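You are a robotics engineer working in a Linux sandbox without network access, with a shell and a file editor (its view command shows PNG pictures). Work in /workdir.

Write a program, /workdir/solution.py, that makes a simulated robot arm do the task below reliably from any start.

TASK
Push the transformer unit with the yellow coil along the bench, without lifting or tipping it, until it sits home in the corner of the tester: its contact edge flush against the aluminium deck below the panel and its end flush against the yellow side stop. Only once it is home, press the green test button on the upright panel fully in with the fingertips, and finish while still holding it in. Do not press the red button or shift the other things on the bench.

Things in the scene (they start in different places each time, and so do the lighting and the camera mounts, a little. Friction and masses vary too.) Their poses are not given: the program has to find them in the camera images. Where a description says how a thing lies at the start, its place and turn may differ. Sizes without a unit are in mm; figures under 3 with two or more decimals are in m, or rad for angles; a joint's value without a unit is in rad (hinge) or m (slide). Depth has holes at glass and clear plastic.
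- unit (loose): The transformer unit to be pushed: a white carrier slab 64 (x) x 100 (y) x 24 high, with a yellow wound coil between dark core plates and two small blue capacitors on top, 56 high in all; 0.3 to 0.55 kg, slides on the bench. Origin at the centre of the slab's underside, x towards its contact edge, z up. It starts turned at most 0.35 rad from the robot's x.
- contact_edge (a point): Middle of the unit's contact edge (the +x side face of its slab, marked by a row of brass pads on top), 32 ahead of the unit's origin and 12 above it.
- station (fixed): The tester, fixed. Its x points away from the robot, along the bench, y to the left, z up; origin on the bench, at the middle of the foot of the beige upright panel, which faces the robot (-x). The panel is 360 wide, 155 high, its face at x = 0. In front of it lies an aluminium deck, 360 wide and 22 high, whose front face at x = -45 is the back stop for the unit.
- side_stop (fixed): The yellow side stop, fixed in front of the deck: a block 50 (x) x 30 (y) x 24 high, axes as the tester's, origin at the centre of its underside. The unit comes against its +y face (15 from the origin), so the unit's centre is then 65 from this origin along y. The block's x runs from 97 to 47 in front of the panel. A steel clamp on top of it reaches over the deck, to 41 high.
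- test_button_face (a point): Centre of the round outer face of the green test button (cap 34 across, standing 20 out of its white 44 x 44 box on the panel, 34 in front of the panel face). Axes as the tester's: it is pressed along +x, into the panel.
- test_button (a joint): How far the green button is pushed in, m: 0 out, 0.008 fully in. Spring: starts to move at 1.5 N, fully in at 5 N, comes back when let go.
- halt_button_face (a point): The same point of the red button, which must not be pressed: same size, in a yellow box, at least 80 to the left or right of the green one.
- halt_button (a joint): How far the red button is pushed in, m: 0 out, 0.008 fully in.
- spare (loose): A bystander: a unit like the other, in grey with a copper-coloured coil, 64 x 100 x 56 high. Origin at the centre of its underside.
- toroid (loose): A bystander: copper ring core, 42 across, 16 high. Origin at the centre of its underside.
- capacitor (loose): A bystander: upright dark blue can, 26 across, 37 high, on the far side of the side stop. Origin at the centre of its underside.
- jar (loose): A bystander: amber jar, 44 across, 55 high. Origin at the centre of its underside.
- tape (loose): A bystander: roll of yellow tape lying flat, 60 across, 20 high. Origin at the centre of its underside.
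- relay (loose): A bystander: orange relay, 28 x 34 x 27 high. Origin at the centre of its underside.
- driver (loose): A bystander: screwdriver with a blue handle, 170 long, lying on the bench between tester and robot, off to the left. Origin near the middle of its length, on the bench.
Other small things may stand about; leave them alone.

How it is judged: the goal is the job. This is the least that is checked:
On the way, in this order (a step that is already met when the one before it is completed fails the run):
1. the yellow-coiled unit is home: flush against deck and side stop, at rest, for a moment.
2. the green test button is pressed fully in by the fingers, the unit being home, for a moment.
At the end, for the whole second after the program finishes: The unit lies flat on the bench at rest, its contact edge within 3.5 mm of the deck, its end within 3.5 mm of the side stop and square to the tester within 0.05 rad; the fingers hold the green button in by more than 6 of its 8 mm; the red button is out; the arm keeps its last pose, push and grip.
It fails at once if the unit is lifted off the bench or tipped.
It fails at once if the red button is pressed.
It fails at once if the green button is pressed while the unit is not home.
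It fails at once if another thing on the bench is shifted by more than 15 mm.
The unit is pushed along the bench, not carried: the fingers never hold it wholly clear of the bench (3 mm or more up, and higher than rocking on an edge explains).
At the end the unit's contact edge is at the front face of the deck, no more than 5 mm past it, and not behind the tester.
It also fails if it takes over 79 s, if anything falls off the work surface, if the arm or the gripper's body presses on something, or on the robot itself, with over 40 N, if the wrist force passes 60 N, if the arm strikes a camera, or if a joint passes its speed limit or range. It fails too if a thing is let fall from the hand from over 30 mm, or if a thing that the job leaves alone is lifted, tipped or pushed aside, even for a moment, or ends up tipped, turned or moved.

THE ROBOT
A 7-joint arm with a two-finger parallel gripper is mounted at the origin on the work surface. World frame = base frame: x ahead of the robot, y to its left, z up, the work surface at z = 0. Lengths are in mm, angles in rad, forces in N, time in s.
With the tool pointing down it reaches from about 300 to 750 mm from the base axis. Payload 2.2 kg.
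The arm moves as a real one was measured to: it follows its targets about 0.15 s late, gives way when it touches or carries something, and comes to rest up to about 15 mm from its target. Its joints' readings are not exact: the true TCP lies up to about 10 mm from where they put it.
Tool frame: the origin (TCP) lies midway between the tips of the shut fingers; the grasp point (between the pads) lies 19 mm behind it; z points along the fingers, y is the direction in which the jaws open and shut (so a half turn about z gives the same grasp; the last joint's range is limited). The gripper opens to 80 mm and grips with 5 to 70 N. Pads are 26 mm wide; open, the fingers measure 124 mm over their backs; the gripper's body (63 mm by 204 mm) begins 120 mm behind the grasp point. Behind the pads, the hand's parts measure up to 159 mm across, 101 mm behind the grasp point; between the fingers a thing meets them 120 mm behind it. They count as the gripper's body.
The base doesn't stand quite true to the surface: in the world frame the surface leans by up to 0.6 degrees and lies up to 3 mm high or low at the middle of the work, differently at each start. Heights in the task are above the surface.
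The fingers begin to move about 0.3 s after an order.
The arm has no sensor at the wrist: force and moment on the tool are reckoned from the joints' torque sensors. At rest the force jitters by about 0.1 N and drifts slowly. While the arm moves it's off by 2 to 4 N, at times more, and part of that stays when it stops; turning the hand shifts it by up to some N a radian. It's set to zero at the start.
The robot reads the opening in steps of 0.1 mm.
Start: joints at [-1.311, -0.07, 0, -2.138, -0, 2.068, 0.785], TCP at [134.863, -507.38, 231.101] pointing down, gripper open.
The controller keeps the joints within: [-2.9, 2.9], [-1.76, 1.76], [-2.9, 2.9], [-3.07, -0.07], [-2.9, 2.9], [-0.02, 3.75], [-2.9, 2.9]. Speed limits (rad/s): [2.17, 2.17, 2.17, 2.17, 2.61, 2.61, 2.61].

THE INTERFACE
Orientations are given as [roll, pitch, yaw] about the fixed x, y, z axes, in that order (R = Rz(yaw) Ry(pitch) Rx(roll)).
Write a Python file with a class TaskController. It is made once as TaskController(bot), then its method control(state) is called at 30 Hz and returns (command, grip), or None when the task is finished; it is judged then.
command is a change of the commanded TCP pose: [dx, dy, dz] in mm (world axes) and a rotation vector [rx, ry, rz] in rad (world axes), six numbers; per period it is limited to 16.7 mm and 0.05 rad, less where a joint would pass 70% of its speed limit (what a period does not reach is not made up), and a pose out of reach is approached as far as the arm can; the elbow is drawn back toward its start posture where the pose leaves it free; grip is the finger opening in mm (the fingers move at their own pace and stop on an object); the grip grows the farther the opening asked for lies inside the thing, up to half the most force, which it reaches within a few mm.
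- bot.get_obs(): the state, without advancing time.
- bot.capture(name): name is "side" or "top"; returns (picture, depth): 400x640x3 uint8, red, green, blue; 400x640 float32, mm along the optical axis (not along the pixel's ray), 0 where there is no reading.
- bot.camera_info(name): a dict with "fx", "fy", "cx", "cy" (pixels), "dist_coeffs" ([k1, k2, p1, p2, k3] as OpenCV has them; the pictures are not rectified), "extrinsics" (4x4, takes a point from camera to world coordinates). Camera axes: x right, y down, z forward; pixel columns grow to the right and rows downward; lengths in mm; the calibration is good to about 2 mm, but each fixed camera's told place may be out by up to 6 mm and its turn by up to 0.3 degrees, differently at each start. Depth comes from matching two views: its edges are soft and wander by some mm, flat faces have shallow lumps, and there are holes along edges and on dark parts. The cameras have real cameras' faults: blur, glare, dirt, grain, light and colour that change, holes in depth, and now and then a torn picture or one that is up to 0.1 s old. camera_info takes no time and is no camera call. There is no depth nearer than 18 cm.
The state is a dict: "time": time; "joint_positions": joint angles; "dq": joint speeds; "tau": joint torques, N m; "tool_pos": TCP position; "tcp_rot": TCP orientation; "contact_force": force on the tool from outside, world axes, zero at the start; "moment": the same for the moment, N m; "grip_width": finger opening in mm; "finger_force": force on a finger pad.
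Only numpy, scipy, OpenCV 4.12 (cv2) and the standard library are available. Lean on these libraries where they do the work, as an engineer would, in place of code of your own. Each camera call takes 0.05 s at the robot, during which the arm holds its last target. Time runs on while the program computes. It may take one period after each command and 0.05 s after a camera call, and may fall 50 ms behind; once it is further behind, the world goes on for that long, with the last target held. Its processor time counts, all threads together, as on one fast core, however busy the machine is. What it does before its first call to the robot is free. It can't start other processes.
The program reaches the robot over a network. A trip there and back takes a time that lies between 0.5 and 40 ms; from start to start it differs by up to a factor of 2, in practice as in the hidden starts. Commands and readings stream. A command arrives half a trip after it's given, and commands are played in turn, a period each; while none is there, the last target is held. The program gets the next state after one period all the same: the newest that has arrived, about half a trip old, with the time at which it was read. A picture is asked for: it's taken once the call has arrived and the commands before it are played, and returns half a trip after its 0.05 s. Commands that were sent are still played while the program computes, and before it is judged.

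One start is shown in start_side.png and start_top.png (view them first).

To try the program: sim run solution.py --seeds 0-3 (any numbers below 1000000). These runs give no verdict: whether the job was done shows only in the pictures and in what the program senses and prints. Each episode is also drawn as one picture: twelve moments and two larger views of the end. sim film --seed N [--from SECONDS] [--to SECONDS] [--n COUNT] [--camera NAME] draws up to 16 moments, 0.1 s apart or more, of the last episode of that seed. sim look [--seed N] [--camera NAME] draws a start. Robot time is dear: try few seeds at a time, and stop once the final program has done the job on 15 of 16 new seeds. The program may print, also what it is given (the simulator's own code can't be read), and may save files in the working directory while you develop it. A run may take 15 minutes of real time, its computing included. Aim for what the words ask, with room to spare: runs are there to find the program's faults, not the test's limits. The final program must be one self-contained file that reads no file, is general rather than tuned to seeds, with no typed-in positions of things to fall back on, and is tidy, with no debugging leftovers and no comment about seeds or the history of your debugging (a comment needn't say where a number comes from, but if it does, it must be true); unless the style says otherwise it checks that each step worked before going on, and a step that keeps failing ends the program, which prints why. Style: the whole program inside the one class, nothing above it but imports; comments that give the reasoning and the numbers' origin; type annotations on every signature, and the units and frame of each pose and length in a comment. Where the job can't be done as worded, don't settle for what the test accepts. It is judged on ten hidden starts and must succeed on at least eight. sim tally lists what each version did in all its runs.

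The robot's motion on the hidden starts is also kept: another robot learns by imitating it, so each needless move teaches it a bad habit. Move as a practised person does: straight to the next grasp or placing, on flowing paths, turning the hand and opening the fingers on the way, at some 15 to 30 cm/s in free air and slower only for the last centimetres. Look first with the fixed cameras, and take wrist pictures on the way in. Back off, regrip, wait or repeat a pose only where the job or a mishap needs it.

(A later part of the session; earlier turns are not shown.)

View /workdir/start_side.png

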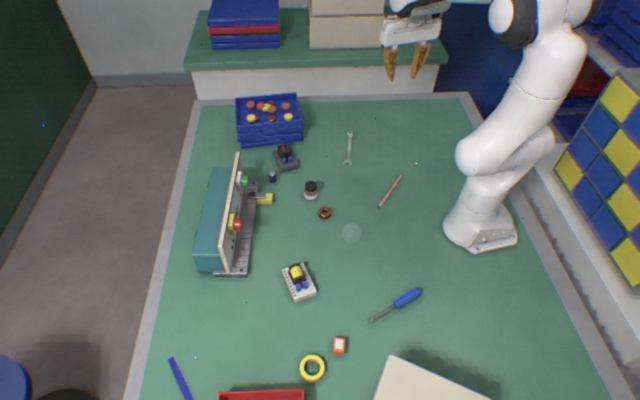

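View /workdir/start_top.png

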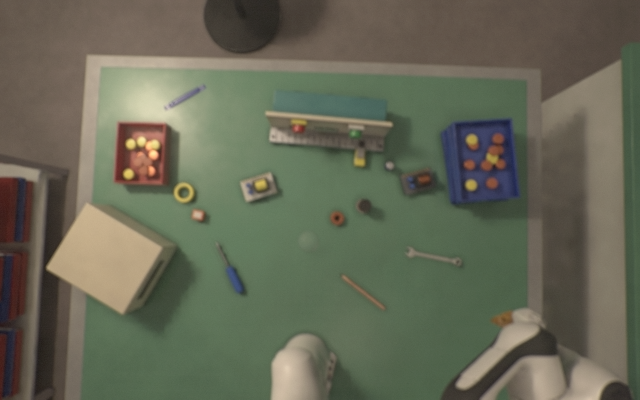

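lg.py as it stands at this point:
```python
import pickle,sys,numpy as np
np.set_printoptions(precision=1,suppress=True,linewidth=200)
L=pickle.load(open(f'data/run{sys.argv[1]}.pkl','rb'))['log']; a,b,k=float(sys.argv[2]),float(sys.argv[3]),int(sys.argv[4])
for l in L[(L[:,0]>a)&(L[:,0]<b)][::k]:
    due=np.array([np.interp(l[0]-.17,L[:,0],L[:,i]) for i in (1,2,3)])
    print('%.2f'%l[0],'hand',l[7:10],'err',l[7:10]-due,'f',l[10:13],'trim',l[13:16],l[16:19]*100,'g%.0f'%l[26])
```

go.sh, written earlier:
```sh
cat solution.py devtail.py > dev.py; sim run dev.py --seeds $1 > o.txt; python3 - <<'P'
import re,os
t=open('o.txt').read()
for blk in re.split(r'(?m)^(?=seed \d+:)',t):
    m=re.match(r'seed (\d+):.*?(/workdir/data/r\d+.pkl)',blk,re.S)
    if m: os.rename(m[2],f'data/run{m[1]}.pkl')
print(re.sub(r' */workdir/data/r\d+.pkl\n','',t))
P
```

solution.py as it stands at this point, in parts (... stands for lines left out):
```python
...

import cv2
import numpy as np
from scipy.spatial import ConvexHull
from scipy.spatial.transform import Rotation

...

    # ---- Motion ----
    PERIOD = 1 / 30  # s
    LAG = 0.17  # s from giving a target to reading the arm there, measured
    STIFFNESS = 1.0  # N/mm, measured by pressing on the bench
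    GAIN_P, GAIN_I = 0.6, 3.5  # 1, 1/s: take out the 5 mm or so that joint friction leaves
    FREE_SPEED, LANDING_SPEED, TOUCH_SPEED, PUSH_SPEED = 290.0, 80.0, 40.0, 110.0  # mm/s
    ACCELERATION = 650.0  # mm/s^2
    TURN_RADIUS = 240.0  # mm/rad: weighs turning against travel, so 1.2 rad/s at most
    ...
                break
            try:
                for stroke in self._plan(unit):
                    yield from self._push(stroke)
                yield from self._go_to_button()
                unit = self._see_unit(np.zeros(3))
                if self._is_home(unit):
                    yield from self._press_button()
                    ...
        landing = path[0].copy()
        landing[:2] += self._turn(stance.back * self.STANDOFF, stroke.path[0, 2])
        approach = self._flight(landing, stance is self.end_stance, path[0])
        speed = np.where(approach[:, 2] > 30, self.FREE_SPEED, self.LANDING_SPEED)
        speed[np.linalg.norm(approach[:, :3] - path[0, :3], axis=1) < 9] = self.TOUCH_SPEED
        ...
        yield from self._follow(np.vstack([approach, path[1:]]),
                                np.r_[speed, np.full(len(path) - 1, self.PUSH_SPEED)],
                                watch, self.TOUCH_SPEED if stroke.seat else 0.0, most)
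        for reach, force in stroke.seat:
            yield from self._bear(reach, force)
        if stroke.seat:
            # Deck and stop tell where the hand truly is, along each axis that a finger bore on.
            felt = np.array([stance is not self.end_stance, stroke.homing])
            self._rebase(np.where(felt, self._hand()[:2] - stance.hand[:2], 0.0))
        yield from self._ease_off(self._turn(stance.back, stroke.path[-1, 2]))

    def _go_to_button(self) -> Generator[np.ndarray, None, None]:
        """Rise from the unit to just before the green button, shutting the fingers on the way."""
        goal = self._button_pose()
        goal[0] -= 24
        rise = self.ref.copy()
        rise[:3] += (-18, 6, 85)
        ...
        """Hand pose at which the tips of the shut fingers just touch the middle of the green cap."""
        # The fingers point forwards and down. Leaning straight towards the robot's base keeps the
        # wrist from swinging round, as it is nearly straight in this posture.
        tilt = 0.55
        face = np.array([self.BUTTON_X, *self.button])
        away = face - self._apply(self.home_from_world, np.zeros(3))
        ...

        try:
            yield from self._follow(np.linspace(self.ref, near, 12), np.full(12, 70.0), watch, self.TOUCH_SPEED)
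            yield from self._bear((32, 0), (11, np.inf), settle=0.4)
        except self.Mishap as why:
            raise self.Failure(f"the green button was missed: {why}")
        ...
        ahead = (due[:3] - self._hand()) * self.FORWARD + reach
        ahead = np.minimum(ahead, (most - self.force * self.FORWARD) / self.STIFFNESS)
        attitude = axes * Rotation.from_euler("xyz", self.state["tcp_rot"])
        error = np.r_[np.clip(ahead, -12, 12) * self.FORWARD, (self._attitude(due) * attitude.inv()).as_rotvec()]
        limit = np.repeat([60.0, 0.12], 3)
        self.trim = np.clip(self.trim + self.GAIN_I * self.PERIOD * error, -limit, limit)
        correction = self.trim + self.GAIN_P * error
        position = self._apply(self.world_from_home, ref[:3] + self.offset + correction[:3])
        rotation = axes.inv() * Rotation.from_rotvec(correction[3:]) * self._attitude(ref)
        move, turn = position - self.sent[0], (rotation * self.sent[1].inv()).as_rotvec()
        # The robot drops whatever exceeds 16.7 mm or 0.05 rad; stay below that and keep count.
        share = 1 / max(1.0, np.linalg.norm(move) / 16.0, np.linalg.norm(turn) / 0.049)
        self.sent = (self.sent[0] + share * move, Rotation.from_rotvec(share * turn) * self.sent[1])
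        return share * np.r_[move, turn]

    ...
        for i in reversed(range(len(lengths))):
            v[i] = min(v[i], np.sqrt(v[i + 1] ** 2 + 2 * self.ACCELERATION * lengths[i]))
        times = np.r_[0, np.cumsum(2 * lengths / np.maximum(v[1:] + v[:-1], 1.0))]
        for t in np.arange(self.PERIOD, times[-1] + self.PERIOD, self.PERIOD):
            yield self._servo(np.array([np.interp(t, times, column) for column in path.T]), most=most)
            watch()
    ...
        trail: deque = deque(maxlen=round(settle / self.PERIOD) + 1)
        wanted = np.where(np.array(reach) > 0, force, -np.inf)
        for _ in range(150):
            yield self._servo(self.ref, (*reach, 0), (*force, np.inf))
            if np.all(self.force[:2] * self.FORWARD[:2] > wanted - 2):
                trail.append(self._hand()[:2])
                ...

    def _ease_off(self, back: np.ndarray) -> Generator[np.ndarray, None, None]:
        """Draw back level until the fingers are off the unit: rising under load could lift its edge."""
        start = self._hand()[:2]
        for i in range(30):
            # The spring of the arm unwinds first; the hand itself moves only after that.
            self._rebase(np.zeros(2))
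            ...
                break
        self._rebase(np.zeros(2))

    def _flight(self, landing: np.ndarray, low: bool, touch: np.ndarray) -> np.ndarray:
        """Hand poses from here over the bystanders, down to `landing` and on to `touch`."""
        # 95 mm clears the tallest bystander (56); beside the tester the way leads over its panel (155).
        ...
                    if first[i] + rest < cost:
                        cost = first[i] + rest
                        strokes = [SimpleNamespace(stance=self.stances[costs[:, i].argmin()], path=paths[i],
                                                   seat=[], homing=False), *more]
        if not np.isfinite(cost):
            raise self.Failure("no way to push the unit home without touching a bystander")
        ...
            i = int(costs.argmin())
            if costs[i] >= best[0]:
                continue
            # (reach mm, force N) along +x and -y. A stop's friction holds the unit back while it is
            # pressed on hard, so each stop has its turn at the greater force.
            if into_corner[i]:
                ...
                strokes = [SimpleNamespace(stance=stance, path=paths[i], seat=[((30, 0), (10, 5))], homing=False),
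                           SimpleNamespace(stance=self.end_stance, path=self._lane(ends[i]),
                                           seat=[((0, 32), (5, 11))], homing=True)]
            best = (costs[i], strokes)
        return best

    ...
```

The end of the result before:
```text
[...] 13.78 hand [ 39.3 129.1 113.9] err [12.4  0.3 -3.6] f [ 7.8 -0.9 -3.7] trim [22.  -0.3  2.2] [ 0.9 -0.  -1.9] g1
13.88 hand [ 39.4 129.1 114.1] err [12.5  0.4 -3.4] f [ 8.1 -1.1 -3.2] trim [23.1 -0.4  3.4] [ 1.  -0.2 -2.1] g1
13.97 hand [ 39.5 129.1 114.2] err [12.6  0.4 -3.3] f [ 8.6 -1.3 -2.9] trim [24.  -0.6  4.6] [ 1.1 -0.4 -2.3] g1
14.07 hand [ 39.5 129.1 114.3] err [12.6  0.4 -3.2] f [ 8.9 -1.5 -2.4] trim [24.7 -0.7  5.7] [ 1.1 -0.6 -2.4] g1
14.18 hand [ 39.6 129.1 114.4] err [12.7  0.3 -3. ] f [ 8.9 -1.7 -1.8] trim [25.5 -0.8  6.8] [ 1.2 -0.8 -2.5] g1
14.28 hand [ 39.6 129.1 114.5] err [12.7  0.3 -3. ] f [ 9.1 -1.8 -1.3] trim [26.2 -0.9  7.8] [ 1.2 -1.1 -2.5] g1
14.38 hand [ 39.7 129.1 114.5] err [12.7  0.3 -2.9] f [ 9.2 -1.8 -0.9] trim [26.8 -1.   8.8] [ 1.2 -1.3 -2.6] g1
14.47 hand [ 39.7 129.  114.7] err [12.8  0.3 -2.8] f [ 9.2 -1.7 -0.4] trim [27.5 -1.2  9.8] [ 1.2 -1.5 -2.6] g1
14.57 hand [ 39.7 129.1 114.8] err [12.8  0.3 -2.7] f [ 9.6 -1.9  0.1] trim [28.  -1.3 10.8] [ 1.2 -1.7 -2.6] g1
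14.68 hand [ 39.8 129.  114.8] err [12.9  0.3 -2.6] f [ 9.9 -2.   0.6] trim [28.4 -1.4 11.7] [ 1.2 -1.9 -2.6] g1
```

```bash
cd /workdir; cat > idn.py <<'E'
import pickle,numpy as np
from scipy.optimize import least_squares
np.set_printoptions(precision=3,suppress=True,linewidth=200)
L=pickle.load(open('data/run3.pkl','rb'))['log']; L=L[(L[:,0]>0.7)&(L[:,0]<7.6)]
t=L[:,0]; ref=L[:,1:4]; hand=L[:,7:10]; trim=L[:,13:16]
err=np.diff(trim,axis=0,prepend=trim[:1])/(3.5/30); cmd=ref+trim+.6*err
def sim(p,t,u,x0,fb=None):
    w,z,d,fc,kd=p; dt=1/240; T=np.arange(t[0],t[-1],dt); U=np.interp(T-d,t,u); x=x0; v=0; X=[]
    for a in U:
        acc=w*w*(a-x-fc*np.tanh(v/6))-2*z*w*v; v+=acc*dt; x+=v*dt; X.append(x)
    return np.interp(t,T,X)
for ax in range(3):
    m=t>3.0
    r=least_squares(lambda p:(lambda e:e-e.mean())((sim(p,t,cmd[:,ax],hand[0,ax])-hand[:,ax])[m]),[12,.7,.05,3,0],diff_step=1e-2)
    print(ax,r.x,np.std(r.fun))
E
python3 idn.py
```

View /workdir/pics/film_34_3.png

```text
0 [44.651  4.443  0.085 -3.042  0.   ] 2.833340150748018
1 [14.439  0.438  0.14   0.212  0.   ] 1.6899402764725509
2 [9.247 0.146 0.189 4.842 0.   ] 2.1074818155197654
/workdir/idn.py:10: RuntimeWarning: overflow encountered in scalar multiply
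  acc=w*w*(a-x-fc*np.tanh(v/6))-2*z*w*v; v+=acc*dt; x+=v*dt; X.append(x)
/workdir/idn.py:10: RuntimeWarning: invalid value encountered in scalar add
  acc=w*w*(a-x-fc*np.tanh(v/6))-2*z*w*v; v+=acc*dt; x+=v*dt; X.append(x)
scipy/optimize/_lsq/trf.py:527: RuntimeWarning: overflow encountered in dot
  cost_new = 0.5 * np.dot(f_new, f_new)
```

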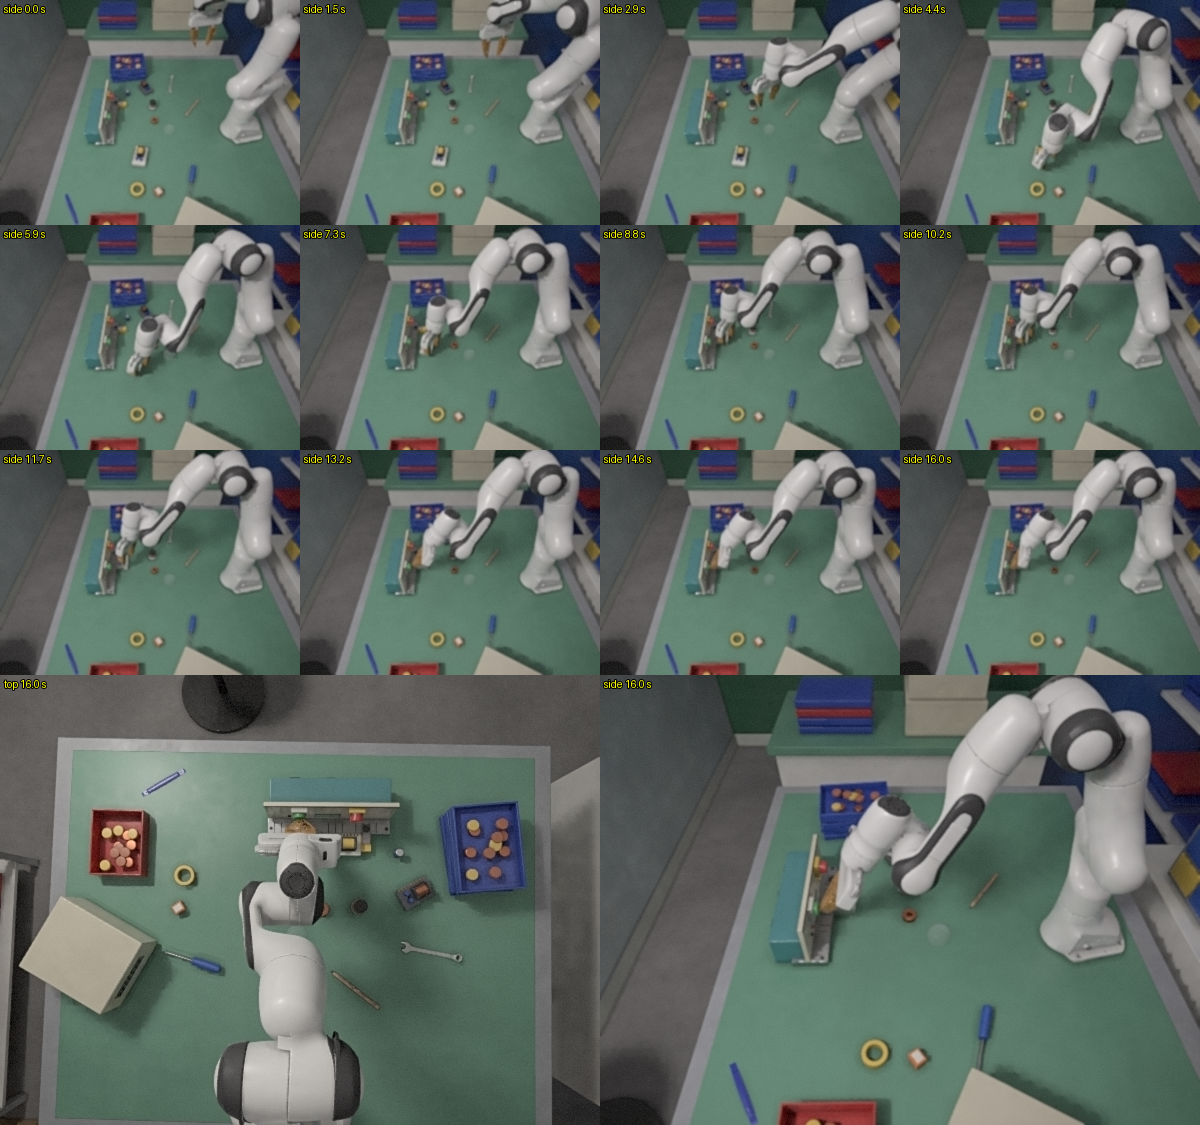

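```bash
cd /workdir; cat > ik.py <<'E'
import numpy as np
from scipy.spatial.transform import Rotation as R
from scipy.optimize import least_squares
np.set_printoptions(precision=2,suppress=True)
DH=[(0,333,0),(0,0,-np.pi/2),(0,316,np.pi/2),(82.5,0,np.pi/2),(-82.5,384,-np.pi/2),(0,0,np.pi/2),(88,0,np.pi/2)]
def fk(q,L=0):
    T=np.eye(4)
    for (a,d,al),t in zip(DH,q):
        ca,sa,c,s=np.cos(al),np.sin(al),np.cos(t),np.sin(t)
        T=T@np.array([[c,-s,0,a],[s*ca,c*ca,-sa,-sa*d],[s*sa,c*sa,ca,ca*d],[0,0,0,1]])
    return T[:3,3]+T[:3,2]*L, T[:3,:3]@R.from_euler('z',-np.pi/4).as_matrix()
q0=np.array([-1.311,-0.0666,0,-2.1377,0,2.068,.785]); L=fk(q0)[0][2]-229.4; print(L,fk(q0,L)[0])
for tilt in(.55,.8,.9):
  for r in (510,560,620,700,740):
    Rt=(R.from_euler('y',-tilt)*R.from_euler('x',np.pi)).as_matrix()
    def f(p):
        a,b=fk([0,p[0],0,p[1],0,p[2],.785],L); return np.r_[a-[r,0,115],200*R.from_matrix(b@Rt.T).as_rotvec()]
    print(tilt,r,least_squares(f,[0,-2.3,3]).x)
E
python3 ik.py
```

```text
312.303893265134 [ 134.82 -507.22  229.4 ]
0.55 510 [-0.12 -2.85  3.29]
0.55 560 [ 0.01 -2.7   3.26]
0.55 620 [ 0.14 -2.5   3.2 ]
0.55 700 [ 0.32 -2.22  3.1 ]
0.55 740 [ 0.41 -2.07  3.04]
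0.8 510 [ 0.07 -2.97  3.84]
0.8 560 [ 0.15 -2.82  3.77]
0.8 620 [ 0.24 -2.64  3.68]
0.8 700 [ 0.38 -2.38  3.56]
0.8 740 [ 0.46 -2.23  3.49]
0.9 510 [ 0.2  -2.98  4.08]
0.9 560 [ 0.25 -2.84  3.99]
0.9 620 [ 0.32 -2.66  3.88]
0.9 700 [ 0.44 -2.4   3.75]
0.9 740 [ 0.51 -2.27  3.67]
```

```bash
cd /workdir; python3 - <<'E'
s=open('solution.py').read()
def rep(a,b):
    global s
    assert s.count(a)==1,(s.count(a),a); s=s.replace(a,b)
def between(a,b,new):
    global s
    i=s.index(a); j=s.index(b,i); s=s[:i]+new+s[j:]
rep("from scipy.spatial import ConvexHull","from scipy.ndimage import uniform_filter1d\nfrom scipy.spatial import ConvexHull")
between("    LAG = 0.17","    FREE_SPEED","""    LAG = 0.19  # s from giving a target to reading the arm there, measured
    STIFFNESS = 0.6  # N/mm, measured by pressing on the deck
    GAIN = 2.5  # 1/s, integral action against the 5 mm or so that joint friction leaves; the arm rings at 1.6 Hz
""")
rep("""        error = np.r_[np.clip(ahead, -12, 12)""","""        error = np.r_[np.clip(ahead, -15, 15)""")
between("        limit = np.repeat([60.0","        move, turn","""        limit = np.repeat([80.0, 0.12], 3)
        self.trim = np.clip(self.trim + self.GAIN * self.PERIOD * error, -limit, limit)
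        position = self._apply(self.world_from_home, ref[:3] + self.offset + self.trim[:3])
        rotation = axes.inv() * Rotation.from_rotvec(self.trim[3:]) * self._attitude(ref)
""")
between("        for t in np.arange(self.PERIOD, times","    def _bear","""        # A running mean over 0.3 s takes out the jerks that would set the arm ringing.
        ticks = np.arange(-3 * self.PERIOD, times[-1] + (1 if end_speed else 5) * self.PERIOD, self.PERIOD)
        refs = np.column_stack([np.interp(ticks, times, column) for column in path.T])
        for ref in uniform_filter1d(refs, 9, axis=0, mode="nearest"):
            yield self._servo(ref, most=most)
            watch()

""")
rep("yield self._servo(self.ref, (*reach, 0), (*force, np.inf))","# Seeking 1 mm lower keeps the fingers' friction from raising what they bear on.\n            yield self._servo(self.ref, (*reach, 1), (*force, np.inf))")
between("        start = self._hand()[:2]\n        for i in range(30)","    def _flight","""        # The arm's spring unwinds by what it bears, and 7 mm more as the joints' friction turns round.
        unwind = 7 * back - self.force[:2] / self.STIFFNESS
        for _ in range(8):
            self.trim[:2] += unwind / 8
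            yield self._servo(self.ref + np.r_[back / 2, 0, 0, 0, 0])

""")
rep("""            self._rebase(np.where(felt, self._hand()[:2] - stance.hand[:2], 0.0))
""","""            self._rebase(np.where(felt, self._hand()[:2] - stance.hand[:2], 0.0))
""")
rep("""        for reach, force in stroke.seat:
            yield from self._bear(reach, force)
        if stroke.seat:
""","""        if stroke.seat:
            yield from self._bear(*stroke.seat)
""")
between("            # (reach mm, force N) along","            best = (costs[i]","""            # seat: (reach mm, force N), each along +x and -y. The forces are well above the sensor's error.
            if into_corner[i]:
                strokes = [SimpleNamespace(stance=stance, path=paths[i], seat=((38, ends[i] + 28), (10, 10)),
                                           homing=True)]
            else:
                strokes = [SimpleNamespace(stance=stance, path=paths[i], seat=((38, 0), (10, 5)), homing=False),
                           SimpleNamespace(stance=self.end_stance, path=self._lane(ends[i]),
                                           seat=((0, 38), (5, 10)), homing=True)]
""")
rep("seat=[], homing","seat=None, homing")
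rep("tilt = 0.55","tilt = 0.62")
rep("self._bear((32, 0), (11, np.inf), settle=0.4)","self._bear((40, 0), (11, np.inf), settle=0.3)")
rep("goal[0] -= 24","goal[0] -= 28")
rep("""                    yield from self._push(stroke)
""","""                    yield from self._push(stroke)
                    if not stroke.homing: self._see_unit(stroke.path[-1]*[not stroke.seat,1,1])
""")
open('solution.py','w').write(s)
E
sed -i 's/-.17/-.19/' lg.py; bash go.sh 11,14,6; python3 lg.py 11 3 40 3
```

```text
seed 11: ran (18.62 s, 1.39 s of it while the program computed)
  peaks (forces smoothed over 0.04 s; joint_speed as a share of its limit): {'wrist_N': 10.36, 'joint_speed': 0.72}
  printed:
    0.11 fit [-148.23  369.14    0.31] [('top', array([-147.53,  367.17,    0.3 ]), 0.94, array([0.06, 0.07, 0.  ])), ('side', array([-148.73,  370.76,    0.31]), 0.91, array([0.05, 0.06, 0.  ]))]
    0.11 unit [-148.23  369.14    0.31] btn [109.24 126.07] [(array([-1.,  1.]), 77, array([-10.,  85.,   0.])), (array([0., 1.]), 0, array([ 6., 10.,  0.]))]
    9.30 bear [-37.67 117.41   9.16] [ 0.19 -0.68 -0.17]
    10.57  -> [-15.8  109.04   6.67] [ 8.45 -0.66 -2.27]
    10.83 eased [-26.92 111.25   5.84] [ 4.29  2.09 -0.58] offset [9.51 0.   0.  ]
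    10.83 fit [-4.57 85.71  0.08] [('top', array([-4.57, 85.71,  0.08]), 0.78, array([0.24, 0.17, 0.01])), ('side', array([-0., 85.,  0.]), 0.0, array([31622.78, 31622.78, 31622.78]))]
    10.83 fit [-3.74 85.66  0.08] [('top', array([-3.74, 85.66,  0.08]), 0.83, array([0.17, 0.15, 0.01])), ('side', array([-0., 85.,  0.]), 0.0, array([31622.78, 31622.78, 31622.78]))]
    14.02 bear [-2.04 73.15  7.17] [-0.29 -0.91  1.13]
    15.02  -> [-2.87 55.3   8.3 ] [ 2.18 -9.01 -3.91]
    15.28 eased [-2.86 54.35  8.29] [ 0.59 -2.99 -2.26] offset [9.51 2.3  0.  ]
    17.02 fit [-4.63  1.66 -0.02] [('top', array([-5.43,  0.48, -0.03]), 0.9, array([0.09, 0.08, 0.  ])), ('side', array([-0.5 ,  5.25,  0.04]), 0.84, array([0.19, 0.13, 0.  ]))]
    17.02 fit [-4.27  1.7  -0.01] [('top', array([-4.72,  0.36, -0.03]), 0.88, array([0.1 , 0.09, 0.  ])), ('side', array([-1.39,  5.69,  0.04]), 0.83, array([0.24, 0.14, 0.  ]))]
    The unit was not seen home; looking again.
    Stopped at 17.0 s: no way to push the unit home without touching a bystander
    q min [-1.31 -0.57 -0.47 -2.84 -1.09  2.07  0.78] max [ 0.28  0.5   0.94 -1.97  0.34  3.26  2.28]
seed 14: ran (22.25 s, 1.18 s of it while the program computed)
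  peaks (forces smoothed over 0.04 s; joint_speed as a share of its limit): {'wrist_N': 15.68, 'joint_speed': 0.69}
  printed:
    0.09 fit [156.51 310.65   0.07] [('top', array([157.16, 310.32,   0.06]), 0.91, array([0.06, 0.08, 0.  ])), ('side', array([155.16, 311.67,   0.07]), 0.69, array([0.1 , 0.14, 0.  ]))]
    0.09 unit [156.51 310.65   0.07] btn [-62.44 125.66] [(array([1., 1.]), 74, array([-55.  , 290.  ,   0.07])), (array([-1.,  1.]), 61, array([-10.,  25.,   0.]))]
    9.43 eased [-39.31 320.92  12.62] [-0.42  0.87  0.52] offset [0. 0. 0.]
    9.43 fit [-62.02 279.86   0.24] [('top', array([-62.02, 279.86,   0.24]), 0.78, array([0.13, 0.12, 0.  ])), ('side', array([-55.  , 290.  ,   0.07]), 0.0, array([31622.78, 31622.78, 31622.78]))]
    9.43 fit [-62.09 280.21   0.24] [('top', array([-62.09, 280.21,   0.24]), 0.8, array([0.11, 0.1 , 0.  ])), ('side', array([-55.  , 290.  ,   0.07]), 0.0, array([31622.78, 31622.78, 31622.78]))]
    15.33 bear [-32.91  73.36  11.31] [-0.19 -0.91 -0.42]
    17.23  -> [-11.51  29.39   6.66] [10.23 -9.24 -5.6 ]
    17.50 eased [-21.61  37.8    6.27] [ 5.45 -4.14 -5.06] offset [ 8.74 -7.44  0.  ]
    19.23 fit [ 0.17  0.55 -0.03] [('top', array([ 0.3 ,  0.72, -0.04]), 0.88, array([0.1 , 0.11, 0.  ])), ('side', array([ 0.13,  0.49, -0.01]), 0.8, array([0.11, 0.14, 0.  ]))]
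    19.90 bear [ 12.17 -55.5  119.09] [0.64 0.6  0.81]
    20.93  -> [ 38.8  -58.59 116.35] [12.14 -4.21 -6.12]
    Done at 20.9 s: unit home, green button held in.
    q min [-1.31 -0.46 -0.23 -2.74 -0.52  1.53  0.46] max [ 0.51  1.03  0.48 -0.78  0.14  3.38  2.42]
seed 6: ran (14.87 s, 0.44 s of it while the program computed)
  peaks (forces smoothed over 0.04 s; joint_speed as a share of its limit): {'wrist_N': 16.32, 'joint_speed': 0.5}
  printed:
    0.09 fit [-17.12 277.02  -0.64] [('top', array([-17.4 , 277.79,  -0.64]), 0.92, array([0.07, 0.07, 0.  ])), ('side', array([-16.76, 276.27,  -0.64]), 0.87, array([0.07, 0.07, 0.  ]))]
    0.09 unit [-17.12 277.02  -0.64] btn [-21.89 123.61] [(array([-1.,  1.]), 77, array([-10.,  25.,   0.]))]
    8.09 bear [-45.39  56.63  13.66] [ 2.84 -0.4   0.79]
    10.06  -> [-16.2   12.16   7.42] [ 9.26 -9.34 -4.64]
    10.32 eased [-26.14  22.99   6.79] [ 6.17 -4.23 -5.45] offset [ 9.1  -9.82  0.  ]
    11.93 fit [-2.07  1.28 -0.04] [('top', array([ 1.21,  0.87, -0.03]), 0.86, array([0.33, 0.15, 0.01])), ('side', array([-2.29,  1.48, -0.03]), 0.9, array([0.07, 0.11, 0.  ]))]
    12.59 bear [ 18.41 -18.29 122.03] [-1.13 -0.09 -0.56]
    13.56  -> [ 39.62 -20.49 115.39] [12.8  -2.32 -6.67]
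    Done at 13.6 s: unit home, green button held in.
    q min [-1.31 -0.48 -0.01 -2.7  -0.53  2.07  0.77] max [ 0.08  0.6   0.71 -1.82  0.16  3.3   2.66]
seed 6 drawn, picture: /workdir/pics/film_37_6.png
seed 11 drawn, picture: /workdir/pics/film_37_11.png
seed 14 drawn, picture: /workdir/pics/film_37_14.png
3 run

3.03 hand [-284.1 -234.6  195.2] err [-1.7  3.2  0.4] f [ 0.2 -0.3  0.1] trim [-0.7 -0.4  2.4] [-3.4 -3.3 -2.1] g77
3.13 hand [-271.9 -211.   190.6] err [-1.8  2.3  0.1] f [0.6 0.3 0.5] trim [-0.2 -1.1  2.4] [-3.2 -3.4 -2.1] g77
3.23 hand [-260.1 -186.9  186.1] err [-1.5  1.5 -0.1] f [0.2 0.5 0.2] trim [ 0.2 -1.5  2.4] [-2.9 -3.4 -2.2] g77
3.33 hand [-248.9 -162.2  181.8] err [-1.2  1.  -0.1] f [-0.7 -0.3  0.6] trim [ 0.5 -1.8  2.4] [-2.6 -3.5 -2.1] g77
3.43 hand [-238.4 -137.1  177.5] err [-1.   0.6 -0. ] f [-0.7 -0.7 -0.5] trim [ 0.8 -2.   2.4] [-2.3 -3.5 -2.1] g77
3.53 hand [-228.9 -111.5  173.3] err [-0.9  0.5  0.1] f [ 0.3  0.7 -0.8] trim [ 1.  -2.1  2.4] [-2.1 -3.6 -2.1] g77
3.63 hand [-220.3  -85.5  169.1] err [-1.   0.4  0.3] f [0.2 0.1 0.3] trim [ 1.2 -2.2  2.4] [-1.9 -3.6 -2.1] g77
3.73 hand [-212.7  -59.2  164.8] err [-1.   0.5  0.4] f [-0.1 -0.9  0.3] trim [ 1.5 -2.3  2.3] [-1.6 -3.6 -2.1] g77
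3.83 hand [-206.   -32.7  160.6] err [-1.2  0.4  0.6] f [-0.5  0.2 -0.2] trim [ 1.8 -2.4  2.1] [-1.4 -3.6 -2.1] g77
3.93 hand [-200.2   -6.1  156.4] err [-1.3  0.3  0.7] f [ 0.3 -0.   0.1] trim [ 2.1 -2.5  2. ] [-1.1 -3.6 -2. ] g77
4.03 hand [-195.5   20.5  152.4] err [-1.5 -0.1  1.1] f [-0.1  0.3 -0.5] trim [ 2.4 -2.5  1.8] [-0.9 -3.6 -2. ] g77
4.13 hand [-192.2   47.   149.1] err [-2.1 -0.8  2.1] f [-0.   0.   0.1] trim [ 2.9 -2.4  1.3] [-0.6 -3.5 -2. ] g77
4.23 hand [-189.9   73.4  146.1] err [-2.6 -1.7  3.3] f [ 0.1 -0.6  0.1] trim [ 3.5 -2.1  0.6] [-0.2 -3.3 -2. ] g77
4.33 hand [-188.5   99.9  142.4] err [-2.9 -2.6  3.9] f [0.1 0.3 0.4] trim [ 4.2 -1.5 -0.4] [ 0.2 -3.  -2. ] g77
4.43 hand [-188.6  125.9  137.2] err [-3.5 -4.1  2.9] f [-0.4 -0.5 -0.1] trim [ 5.  -0.6 -1.2] [ 0.7 -2.6 -1.9] g77
4.53 hand [-189.4  152.   131.6] err [-4.  -5.6  1.5] f [-0.  -0.5 -0.2] trim [ 6.   0.7 -1.7] [ 1.2 -2.1 -1.9] g77
4.63 hand [-189.9  180.2  127.2] err [-3.5 -5.   1.3] f [ 0.4 -0.1 -0.5] trim [ 6.9  2.1 -2. ] [ 1.6 -1.6 -1.8] g77
4.73 hand [-190.3  209.6  123.7] err [-2.7 -3.1  2. ] f [-0.5  0.1  0.7] trim [ 7.7  3.  -2.4] [ 1.8 -1.1 -1.7] g77
4.83 hand [-190.5  237.6  120.4] err [-1.7 -2.6  2.8] f [ 0.5 -0.8 -0.1] trim [ 8.2  3.7 -3.1] [ 1.8 -0.6 -1.6] g77
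4.93 hand [-191.   264.7  116.4] err [-0.9 -3.1  3.2] f [-0.1  0.   0.3] trim [ 8.5  4.4 -3.8] [ 1.8 -0.1 -1.4] g77
5.03 hand [-192.   291.5  111.2] err [-0.7 -3.7  3.2] f [-0.   0.3 -0.1] trim [ 8.6  5.2 -4.6] [ 1.9  0.3 -1.3] g77
5.13 hand [-194.1  318.2  104.7] err [-1.7 -4.   3.3] f [ 0.6 -0.1 -0.2] trim [ 9.   6.2 -5.5] [ 2.1  0.7 -1.2] g77
5.23 hand [-195.7  341.7   96.7] err [-2.2 -5.5  3.9] f [-0.2 -0.9  0.2] trim [ 9.5  7.4 -6.4] [ 2.6  1.1 -1.3] g77
5.33 hand [-195.   360.6   87.5] err [-0.6 -7.1  5.2] f [ 1.2 -0.8  0.6] trim [ 9.9  9.1 -7.5] [ 3.2  1.7 -1.3] g77
5.43 hand [-191.6  375.6   77.2] err [ 3.4 -5.9  6.5] f [ 0.1 -0.1 -0.8] trim [ 9.4 10.7 -9.1] [ 3.6  2.2 -1.3] g77
5.53 hand [-188.6  384.8   62.9] err [ 6.7 -3.5  5. ] f [-0.8  0.1 -0.6] trim [  7.9  11.8 -10.5] [ 3.7  2.5 -1.2] g77
5.63 hand [-189.2  389.1   44.2] err [ 6.2 -1.4 -0.5] f [-1.   0.2 -0.1] trim [  6.3  12.3 -10.9] [ 3.5  2.3 -1.2] g77
5.73 hand [-192.7  391.6   25.7] err [ 2.7  0.9 -7.2] f [-1.1  0.9  0.8] trim [ 5.3 12.3 -9.7] [ 3.1  1.6 -1.1] g77
5.83 hand [-196.2  394.    11.7] err [ -0.9   3.3 -11.6] f [-0.6  1.3  1.6] trim [ 5.2 11.7 -7.1] [ 2.7  0.6 -1.1] g77
5.93 hand [-196.6  395.2    4. ] err [ -2.5   5.2 -12.2] f [-0.5  1.1  0.8] trim [ 5.7 10.5 -4. ] [ 2.3 -0.5 -1.1] g77
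6.03 hand [-193.4  395.2    2.1] err [-2.3  6.7 -9.5] f [ 1.5  0.6 -2. ] trim [ 6.4  9.  -1.3] [ 2.  -1.3 -1.1] g77
6.13 hand [-188.5  394.7    2.9] err [-1.4  8.3 -6.8] f [ 2.4 -0.4 -1. ] trim [6.8 7.  0.6] [ 1.7 -1.8 -1.1] g77
6.23 hand [-182.   390.5    4. ] err [ 0.8  6.4 -5.4] f [ 0.8 -0.6  0.3] trim [6.8 5.2 2. ] [ 1.5 -2.1 -1. ] g77
6.33 hand [-175.6  385.1    5.1] err [ 3.3  4.  -4.2] f [ 1.  -0.4  1.1] trim [6.2 4.  3.2] [ 1.4 -2.2 -0.7] g77
6.43 hand [-169.9  380.3    6.2] err [ 4.9  3.5 -3.1] f [ 0.6 -1.   1. ] trim [5.1 3.1 4. ] [ 1.4 -2.1 -0.2] g77
6.53 hand [-164.   374.     7.1] err [ 6.   3.1 -2.3] f [ 1.2 -1.4  1.5] trim [3.6 2.3 4.7] [ 1.4 -1.9  0.2] g77
6.63 hand [-158.6  365.9    7.5] err [ 5.8  2.1 -1.8] f [ 1.7 -2.2  1.6] trim [2.2 1.7 5.2] [ 1.5 -1.5  0.5] g77
6.73 hand [-153.3  356.5    7.9] err [ 5.   0.7 -1.4] f [ 1.  -1.4  2.8] trim [0.8 1.4 5.6] [ 1.7 -1.2  0.7] g77
6.83 hand [-148.1  346.9    8.6] err [ 3.9 -0.4 -0.7] f [ 0.8 -1.5  3.1] trim [-0.3  1.4  5.8] [ 1.8 -1.   0.8] g77
6.93 hand [-143.3  337.8    9.3] err [ 2.6 -1.  -0. ] f [ 0.2 -1.8  2.6] trim [-1.   1.6  5.8] [ 1.9 -0.9  0.8] g77
7.03 hand [-138.6  329.1    9.9] err [ 1.3 -1.1  0.5] f [ 1.1 -1.9  1.5] trim [-1.4  1.9  5.8] [ 2.  -0.8  0.8] g77
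7.13 hand [-133.7  320.4   10.1] err [ 0.2 -1.1  0.8] f [ 1.3 -1.2  1.3] trim [-1.6  2.2  5.6] [ 2.  -0.8  0.8] g77
7.23 hand [-128.5  311.7   10.1] err [-0.4 -1.1  0.8] f [ 1.7 -0.9  1.6] trim [-1.5  2.4  5.4] [ 2.1 -0.8  0.7] g77
7.33 hand [-123.  303.   10.] err [-0.5 -0.9  0.7] f [ 0.7 -1.1  0.9] trim [-1.4  2.6  5.2] [ 2.1 -0.8  0.7] g77
7.43 hand [-117.5  294.4    9.9] err [-0.6 -0.6  0.6] f [ 0.7 -0.2  1. ] trim [-1.2  2.8  5. ] [ 2.1 -0.8  0.6] g77
7.53 hand [-112.2  285.5    9.9] err [-0.8 -0.4  0.6] f [ 0.7 -0.4  1.1] trim [-1.   2.9  4.9] [ 2.1 -0.8  0.6] g77
7.63 hand [-107.1  276.6    9.9] err [-1.1 -0.3  0.5] f [ 0.7 -0.1  0.8] trim [-0.8  3.   4.8] [ 2.  -0.9  0.6] g77
7.73 hand [-102.3  267.6    9.9] err [-1.5 -0.2  0.5] f [ 0.5 -1.1  1.1] trim [-0.5  3.1  4.6] [ 2.  -0.9  0.6] g77
7.83 hand [-97.7 258.4   9.9] err [-2.  -0.1  0.5] f [-0.2 -0.4  1.9] trim [-0.   3.1  4.5] [ 2.  -0.9  0.6] g77
7.93 hand [-93.3 249.2   9.9] err [-2.5 -0.1  0.6] f [ 0.6 -1.2  1.1] trim [0.6 3.1 4.4] [ 1.9 -0.9  0.5] g77
8.03 hand [-89.1 240.    9.9] err [-3.1  0.1  0.6] f [ 1.3 -0.8  1. ] trim [1.3 3.1 4.2] [ 1.9 -0.9  0.5] g77
8.13 hand [-84.6 230.6  10.3] err [-3.4  0.   1. ] f [ 0.  -0.4  1.4] trim [2.1 3.1 4. ] [ 1.9 -0.9  0.5] g77
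8.23 hand [-80.  220.9  10.9] err [-3.3 -0.2  1.5] f [ 0.3 -0.3  2. ] trim [3.  3.1 3.7] [ 1.9 -0.9  0.5] g77
8.33 hand [-75.3 211.1  11.7] err [-3.1 -0.5  2.3] f [ 0.3 -0.   1.9] trim [3.8 3.2 3.2] [ 1.9 -0.9  0.5] g77
8.43 hand [-70.7 201.1  12.6] err [-2.8 -0.8  3.2] f [ 1.5 -0.2  1.9] trim [4.5 3.4 2.4] [ 2.  -0.9  0.5] g77
8.53 hand [-66.3 191.2  13.3] err [-2.6 -1.1  4. ] f [ 1.2 -0.9  2.4] trim [5.1 3.6 1.5] [ 2.  -0.9  0.5] g77
8.63 hand [-62.3 181.6  13.4] err [-2.6 -1.   4.1] f [ 1.4 -1.1  2.4] trim [5.8 3.9 0.4] [ 2.  -0.9  0.6] g77
8.73 hand [-58.  172.3  12.9] err [-2.2 -0.4  3.6] f [ 1.6 -0.9  1.2] trim [ 6.4  4.  -0.5] [ 2.1 -0.9  0.6] g77
8.83 hand [-53.4 163.1  12.4] err [-1.3  0.6  3.1] f [ 1.1 -1.1  0.3] trim [ 6.8  4.  -1.3] [ 2.1 -0.9  0.6] g77
8.93 hand [-48.9 153.4  11.9] err [-0.4  1.3  2.5] f [ 0.7 -0.9 -0.3] trim [ 7.   3.7 -2. ] [ 2.  -0.8  0.6] g77
9.03 hand [-45.1 142.9  11.1] err [0.2 1.3 1.8] f [ 0.9 -0.5 -0.4] trim [ 7.   3.4 -2.5] [ 2.  -0.8  0.7] g77
9.13 hand [-41.8 132.4  10.3] err [0.4 0.9 1. ] f [ 0.6 -0.2 -0.6] trim [ 6.9  3.1 -2.8] [ 1.9 -0.8  0.8] g77
9.23 hand [-39.1 122.8   9.5] err [0.4 0.5 0.2] f [ 0.3 -0.5 -0.4] trim [ 6.8  3.  -2.9] [ 1.8 -0.8  0.9] g77
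9.33 hand [-37.1 115.1   9. ] err [ 0.3  0.5 -0.3] f [ 0.1 -0.7 -0.4] trim [ 9.2  2.8 -3.1] [ 1.7 -0.9  1. ] g77
9.43 hand [-35.7 110.5   8.8] err [ 0.3  0.7 -0.6] f [ 1.1 -1.1 -0.4] trim [13.   2.7 -3.2] [ 1.7 -0.9  1. ] g77
9.53 hand [-33.9 109.6   8.8] err [ 1.9  0.7 -0.5] f [ 2.3 -0.6  0.2] trim [16.3  2.5 -3.3] [ 1.6 -0.9  1. ] g77
9.63 hand [-31.1 109.9   8.7] err [ 4.8  0.9 -0.6] f [ 2.3 -0.2  0.2] trim [19.5  2.3 -3.4] [ 1.5 -0.9  1. ] g77
9.73 hand [-27.3 109.8   8.6] err [ 8.5  0.9 -0.7] f [ 2.3 -0.8 -0.7] trim [22.7  2.  -3.5] [ 1.3 -0.8  1. ] g77
9.83 hand [-23.3 109.6   8.3] err [12.5  0.7 -1. ] f [ 2.2 -0.8 -0.6] trim [26.   1.8 -3.5] [ 1.2 -0.7  1. ] g77
9.93 hand [-19.3 109.4   8.1] err [16.5  0.5 -1.2] f [ 3.5  0.1 -0.8] trim [28.9  1.7 -3.5] [ 1.  -0.5  0.9] g77
10.03 hand [-16.3 109.2   7.4] err [19.5  0.3 -1.9] f [ 6.4 -0.3 -2.1] trim [31.   1.6 -3.3] [ 0.8 -0.3  0.9] g77
10.13 hand [-16.2 109.2   6.8] err [19.7  0.3 -2.6] f [ 8.  -0.4 -3.5] trim [32.   1.5 -3. ] [ 0.6 -0.1  1. ] g77
10.23 hand [-16.1 109.2   6.9] err [19.7  0.3 -2.4] f [ 7.6  0.2 -2.8] trim [32.9  1.5 -2.6] [0.4 0.  1.1] g77
10.33 hand [-16.  109.1   6.8] err [19.9  0.2 -2.6] f [ 7.8 -0.1 -3. ] trim [33.8  1.4 -2.2] [0.2 0.  1.2] g77
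10.43 hand [-15.9 109.1   6.8] err [19.9  0.2 -2.6] f [ 8.1 -0.4 -2.5] trim [34.6  1.4 -1.8] [ 0.2 -0.   1.4] g77
10.53 hand [-15.8 109.1   6.7] err [20.   0.1 -2.7] f [ 8.4 -0.7 -2.3] trim [35.3  1.3 -1.4] [ 0.1 -0.2  1.5] g77
10.63 hand [-25.3 109.    6.7] err [10.5  0.1 -2.7] f [ 8.7 -0.5 -2.1] trim [ 7.4  4.2 -0.8] [ 0.1 -0.3  1.6] g77
10.73 hand [-25.5 109.4   6.6] err [ 7.3  0.3 -2.7] f [ 7.4  1.2 -1.4] trim [-0.5  7.2 -0.1] [ 0.1 -0.5  1.8] g77
10.83 hand [-26.9 111.2   5.8] err [ 0.   0.6 -3.5] f [2.5 1.8 0. ] trim [-5.8  9.2  0.7] [ 0.1 -0.7  1.8] g77
11.18 hand [-35.4 122.5   5.8] err [-6.1  9.4 -3.7] f [0.4 1.2 1. ] trim [-4.3  6.7  1.7] [ 0.3 -1.1  1.2] g77
11.28 hand [-35.3 120.6   6. ] err [-6.   7.6 -3.5] f [-0.4  1.2  1.2] trim [-2.8  4.7  2.6] [ 0.5 -1.4  0.6] g77
11.38 hand [-33.9 118.2   7.4] err [-4.6  5.2 -3.4] f [-0.5  0.5  1.6] trim [-1.5  3.2  3.4] [ 0.6 -1.7  0.1] g77
11.48 hand [-31.3 116.   11.5] err [-2.   3.  -3.3] f [0.  1.1 2.2] trim [-0.8  2.3  4.3] [ 0.8 -1.8 -0.3] g71
11.58 hand [-29.4 114.7  17.5] err [-0.1  1.7 -3.9] f [3.2 0.5 3.9] trim [-0.8  1.7  5.1] [ 1.  -1.7 -0.6] g62
11.68 hand [-30.6 114.7  23.3] err [-1.3  1.7 -7.3] f [ 4.8 -1.1  4.7] trim [-0.6  1.3  6.6] [ 1.  -1.4 -0.6] g52
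11.78 hand [-31.3 114.3  33.5] err [-2.1  1.1 -8.3] f [ 6.2 -0.9  3.5] trim [-1.   1.   8.7] [ 1.  -1.2 -0.3] g42
11.88 hand [-30.1 114.8  49.1] err [-1.4  0.7 -4.8] f [2.2 0.2 2.6] trim [-0.9  0.8 10.3] [ 1.  -0.9  0.1] g32
11.98 hand [-25.  116.6  68.5] err [2.5 0.4 3.7] f [-2.4  0.7 -1.3] trim [-1.1  0.6 10.1] [ 0.7 -0.2  0.5] g22
12.08 hand [-22.6 121.6  83.9] err [ 2.8  1.5 11.2] f [-1.2  0.9 -1.7] trim [-1.9  0.4  7.9] [0.2 0.7 1. ] g12
12.18 hand [-23.7 129.6  91.6] err [-1.5  3.8 14.1] f [-0.1  0.5 -0.4] trim [-2.  -0.4  4.5] [-0.6  1.6  1.6] g3
12.28 hand [-25.1 138.8  93.1] err [-6.8  6.1 14.2] f [-0.1 -0.6 -0.1] trim [-0.7 -1.7  0.9] [-1.5  2.5  2.3] g1
12.38 hand [-23.6 146.5  88.2] err [-9.1  7.1 11.3] f [-0.2 -0.7 -0.4] trim [ 1.4 -3.4 -2.2] [-2.4  3.3  3. ] g1
12.48 hand [-19.2 150.8  77.2] err [-7.7  6.   5.6] f [ 0.4 -1.5 -0. ] trim [ 3.5 -5.  -4.1] [-3.1  3.9  3.5] g1
12.58 hand [-14.  152.2  61.9] err [-4.5  3.8 -1.2] f [-1.1 -0.4  1.1] trim [ 4.9 -6.2 -4.4] [-3.6  4.2  3.8] g1
12.68 hand [ -9.7 151.9  45.2] err [-1.3  1.7 -6.7] f [-0.6  0.3  1.5] trim [ 5.5 -6.8 -3.1] [-3.8  4.1  3.7] g1
12.78 hand [ -7.2 150.1  30.5] err [ 0.8 -0.8 -9.5] f [-0.9  0.   0.7] trim [ 5.4 -6.8 -0.9] [-3.7  3.8  3.4] g1
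12.88 hand [ -6.9 147.5  20.6] err [ 1.1 -3.5 -8.7] f [-0.5 -0.6  0.8] trim [ 5.1 -6.2  1.4] [-3.5  3.2  3. ] g1
12.98 hand [ -7.8 145.9  15.4] err [ 0.2 -4.9 -5.1] f [-0.3 -0.8  1.7] trim [ 5. -5.  3.] [-3.   2.3  2.6] g1
13.08 hand [ -8.6 144.4  13.6] err [-0.6 -5.  -0.2] f [-0.2 -1.3  1. ] trim [ 5.1 -3.8  3.5] [-2.5  1.4  2.2] g1
13.18 hand [ -8.  142.1  13.4] err [-0.  -4.5  3.7] f [-0.2 -1.6  0.4] trim [ 5.2 -2.6  2.8] [-1.8  0.5  1.8] g1
13.28 hand [ -6.3 139.1  12.7] err [ 1.7 -3.7  4.6] f [ 0.6 -1.2  0.5] trim [ 4.9 -1.6  1.7] [-1.2 -0.3  1.5] g1
13.38 hand [ -4.9 134.7  10.5] err [ 2.9 -3.3  2.5] f [ 0.3 -0.5  0.6] trim [ 4.3 -0.7  0.8] [-0.6 -1.   1.3] g1
13.48 hand [ -3.9 128.7   7.6] err [ 3.6 -2.3 -0.4] f [-0.2 -1.6  0.4] trim [ 3.4 -0.   0.7] [-0.1 -1.4  1.2] g1
13.58 hand [ -2.4 121.8   5.4] err [ 4.4 -0.1 -2.6] f [ 0.5 -1.8 -0.2] trim [2.4 0.2 1.2] [ 0.3 -1.6  1.2] g1
13.68 hand [ -1.7 112.2   4.7] err [ 4.1  1.1 -3.3] f [ 0.2 -1.4  0.6] trim [ 1.3 -0.   2. ] [ 0.7 -1.7  1.4] g1
13.78 hand [ -1.6 100.5   5.1] err [ 3.4  0.4 -2.9] f [-0.  -1.4  1.6] trim [ 0.4 -0.2  2.7] [ 1.  -1.6  1.7] g1
13.88 hand [-1.8 87.9  5.8] err [ 2.2 -1.2 -2.2] f [ 0.2 -1.4  1.6] trim [-0.3 -0.   3.4] [ 1.2 -1.5  2.1] g1
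13.98 hand [-2.  76.4  6.8] err [ 1.2 -2.1 -1.2] f [-0.3 -0.9  1.1] trim [-0.6  0.4  3.8] [ 1.3 -1.4  2.4] g1
14.08 hand [-2.2 67.8  7.8] err [ 0.4 -2.  -0.2] f [-0.4 -0.5  0.3] trim [-0.8 -3.3  3.6] [ 1.3 -1.3  2.6] g1
14.18 hand [-2.5 63.4  8.4] err [-0.3 -1.7  0.4] f [-0.6 -0.5 -0.1] trim [-0.8 -7.1  3.3] [ 1.3 -1.2  2.8] g1
14.28 hand [-2.9 61.5  8.4] err [-0.8 -3.6  0.4] f [-0.2 -1.7 -0.6] trim [ -0.6 -10.7   3. ] [ 1.2 -1.1  2.8] g1
14.38 hand [-3.  59.3  8.4] err [-0.9 -5.8  0.4] f [ 0.3 -1.8 -0.6] trim [ -0.4 -14.    2.6] [ 1.1 -1.   2.8] g1
14.48 hand [-2.9 55.9  8.3] err [-0.7 -9.2  0.3] f [ 0.7 -1.8 -1.1] trim [ -0.2 -17.5   2.3] [ 1.1 -1.   2.7] g1
14.58 hand [-2.9 55.7  8.4] err [-0.7 -9.4  0.4] f [ 1.2 -4.5 -1.8] trim [ -0.  -19.8   2. ] [ 1.  -0.9  2.6] g1
14.68 hand [-2.8 55.5  8.3] err [-0.7 -9.5  0.3] f [ 1.5 -6.1 -2.8] trim [  0.1 -21.7   1.6] [ 0.8 -0.8  2.4] g1
14.78 hand [-2.9 55.4  8.3] err [-0.7 -9.7  0.3] f [ 1.8 -7.5 -3.4] trim [  0.3 -22.9   1.3] [ 0.7 -0.7  2.3] g1
14.88 hand [-2.9 55.4  8.3] err [-0.7 -9.7  0.3] f [ 2.  -8.4 -3.8] trim [  0.5 -23.7   1. ] [ 0.6 -0.6  2.1] g1
14.98 hand [-2.9 55.3  8.3] err [-0.7 -9.8  0.3] f [ 2.2 -9.  -3.9] trim [  0.7 -24.2   0.7] [ 0.4 -0.5  2. ] g1
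15.08 hand [-2.9 53.   8.3] err [ -0.7 -12.1   0.3] f [ 2.3 -9.4 -3.9] trim [ 0.  -6.2  0.6] [ 0.3 -0.4  1.8] g1
15.18 hand [-2.9 53.3  8.3] err [-0.5 -8.3  0.3] f [ 1.7 -7.6 -3.6] trim [-1.4  2.   0.5] [ 0.1 -0.3  1.6] g1
15.28 hand [-2.9 54.4  8.3] err [ 0.  -0.3  0.3] f [ 0.1 -1.2 -1.7] trim [-2.3  7.6  0.4] [-0.  -0.2  1.4] g1
15.38 hand [-2.9 58.2  8.2] err [-0.1  2.   0.2] f [-0.1  0.9 -0.8] trim [-2.2  7.3  0.4] [-0.1 -0.1  1.1] g1
15.48 hand [-3.  64.8  8.2] err [-0.1  7.8  0.1] f [0.4 0.4 0. ] trim [-2.2  5.9  0.3] [-0.3 -0.   0.5] g1
15.58 hand [-3.  67.5  8.3] err [ 0.2 10.4 -1.3] f [ 0.3 -0.3  0.5] trim [-2.2  3.4  0.5] [-0.4  0.1 -0.2] g1
15.68 hand [-2.4 65.7  9.3] err [ 1.8  8.3 -5. ] f [-0.3 -0.4  1.4] trim [-2.5  1.1  1.4] [-0.6  0.2 -1. ] g1
15.78 hand [-1.3 62.2 16. ] err [ 5.   4.1 -8.3] f [-0.7  1.1  1.5] trim [-3.5 -0.3  3.3] [-0.6  0.4 -1.6] g1
15.88 hand [-0.4 59.7 31.1] err [ 8.9  0.4 -7.9] f [0.1 0.9 1.3] trim [-5.4 -0.7  5.4] [-0.6  0.7 -2. ] g1
15.98 hand [-0.1 58.9 52. ] err [12.3 -2.1 -3.1] f [-0.5  0.   1.2] trim [-8.2 -0.3  6.6] [-0.3  1.  -2.1] g1
16.08 hand [-2.5 60.9 71.9] err [12.  -2.7  2. ] f [-1.3 -0.1  0.5] trim [-11.3   0.3   6.5] [ 0.1  1.4 -1.9] g1
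16.18 hand [-10.4  62.7  87.5] err [ 4.5 -4.9  5.1] f [-1.3  0.6  0.2] trim [-13.2   1.3   5.4] [ 0.8  1.4 -1.4] g1
16.28 hand [-15.7  69.1  97.8] err [-2. -4.  5.] f [-1.  -0.   0.1] trim [-13.2   2.5   4.1] [ 1.7  0.7 -0.6] g1
16.38 hand [-17.   77.9 102.5] err [-5.9 -1.8  2. ] f [-0.8  0.3 -0.2] trim [-12.    3.1   3.3] [ 2.5 -0.3  0.2] g1
16.48 hand [-16.3  85.1 104.3] err [-8.7 -1.6 -1.8] f [0.7 0.6 0.3] trim [-10.    3.5   3.4] [ 3.  -1.4  1. ] g1
16.58 hand [-14.4  90.6 105.9] err [-10.5  -2.8  -4.2] f [1.3 1.8 0.6] trim [-7.5  4.1  4.3] [ 3.1 -2.5  1.7] g1
16.68 hand [-11.8  94.8 109. ] err [-11.1  -4.4  -4.4] f [2.1 2.3 0.5] trim [-4.8  5.   5.4] [ 3.1 -3.3  2. ] g1
16.78 hand [-10.8  97.1 113.4] err [-12.6  -6.5  -2.4] f [3.1 2.  1.6] trim [-1.8  6.5  6.2] [ 3.3 -4.   1.8] g1
16.88 hand [-10.1  99.9 118.7] err [-13.5  -6.6   1.3] f [2.6 1.  1.1] trim [1.5 8.2 6.2] [ 3.7 -4.7  1.6] g1
16.98 hand [-10.  103.7 122.4] err [-14.1  -4.1   4.2] f [2.1 1.4 1. ] trim [5.  9.4 5.4] [ 4.2 -5.6  1.4] g1
```

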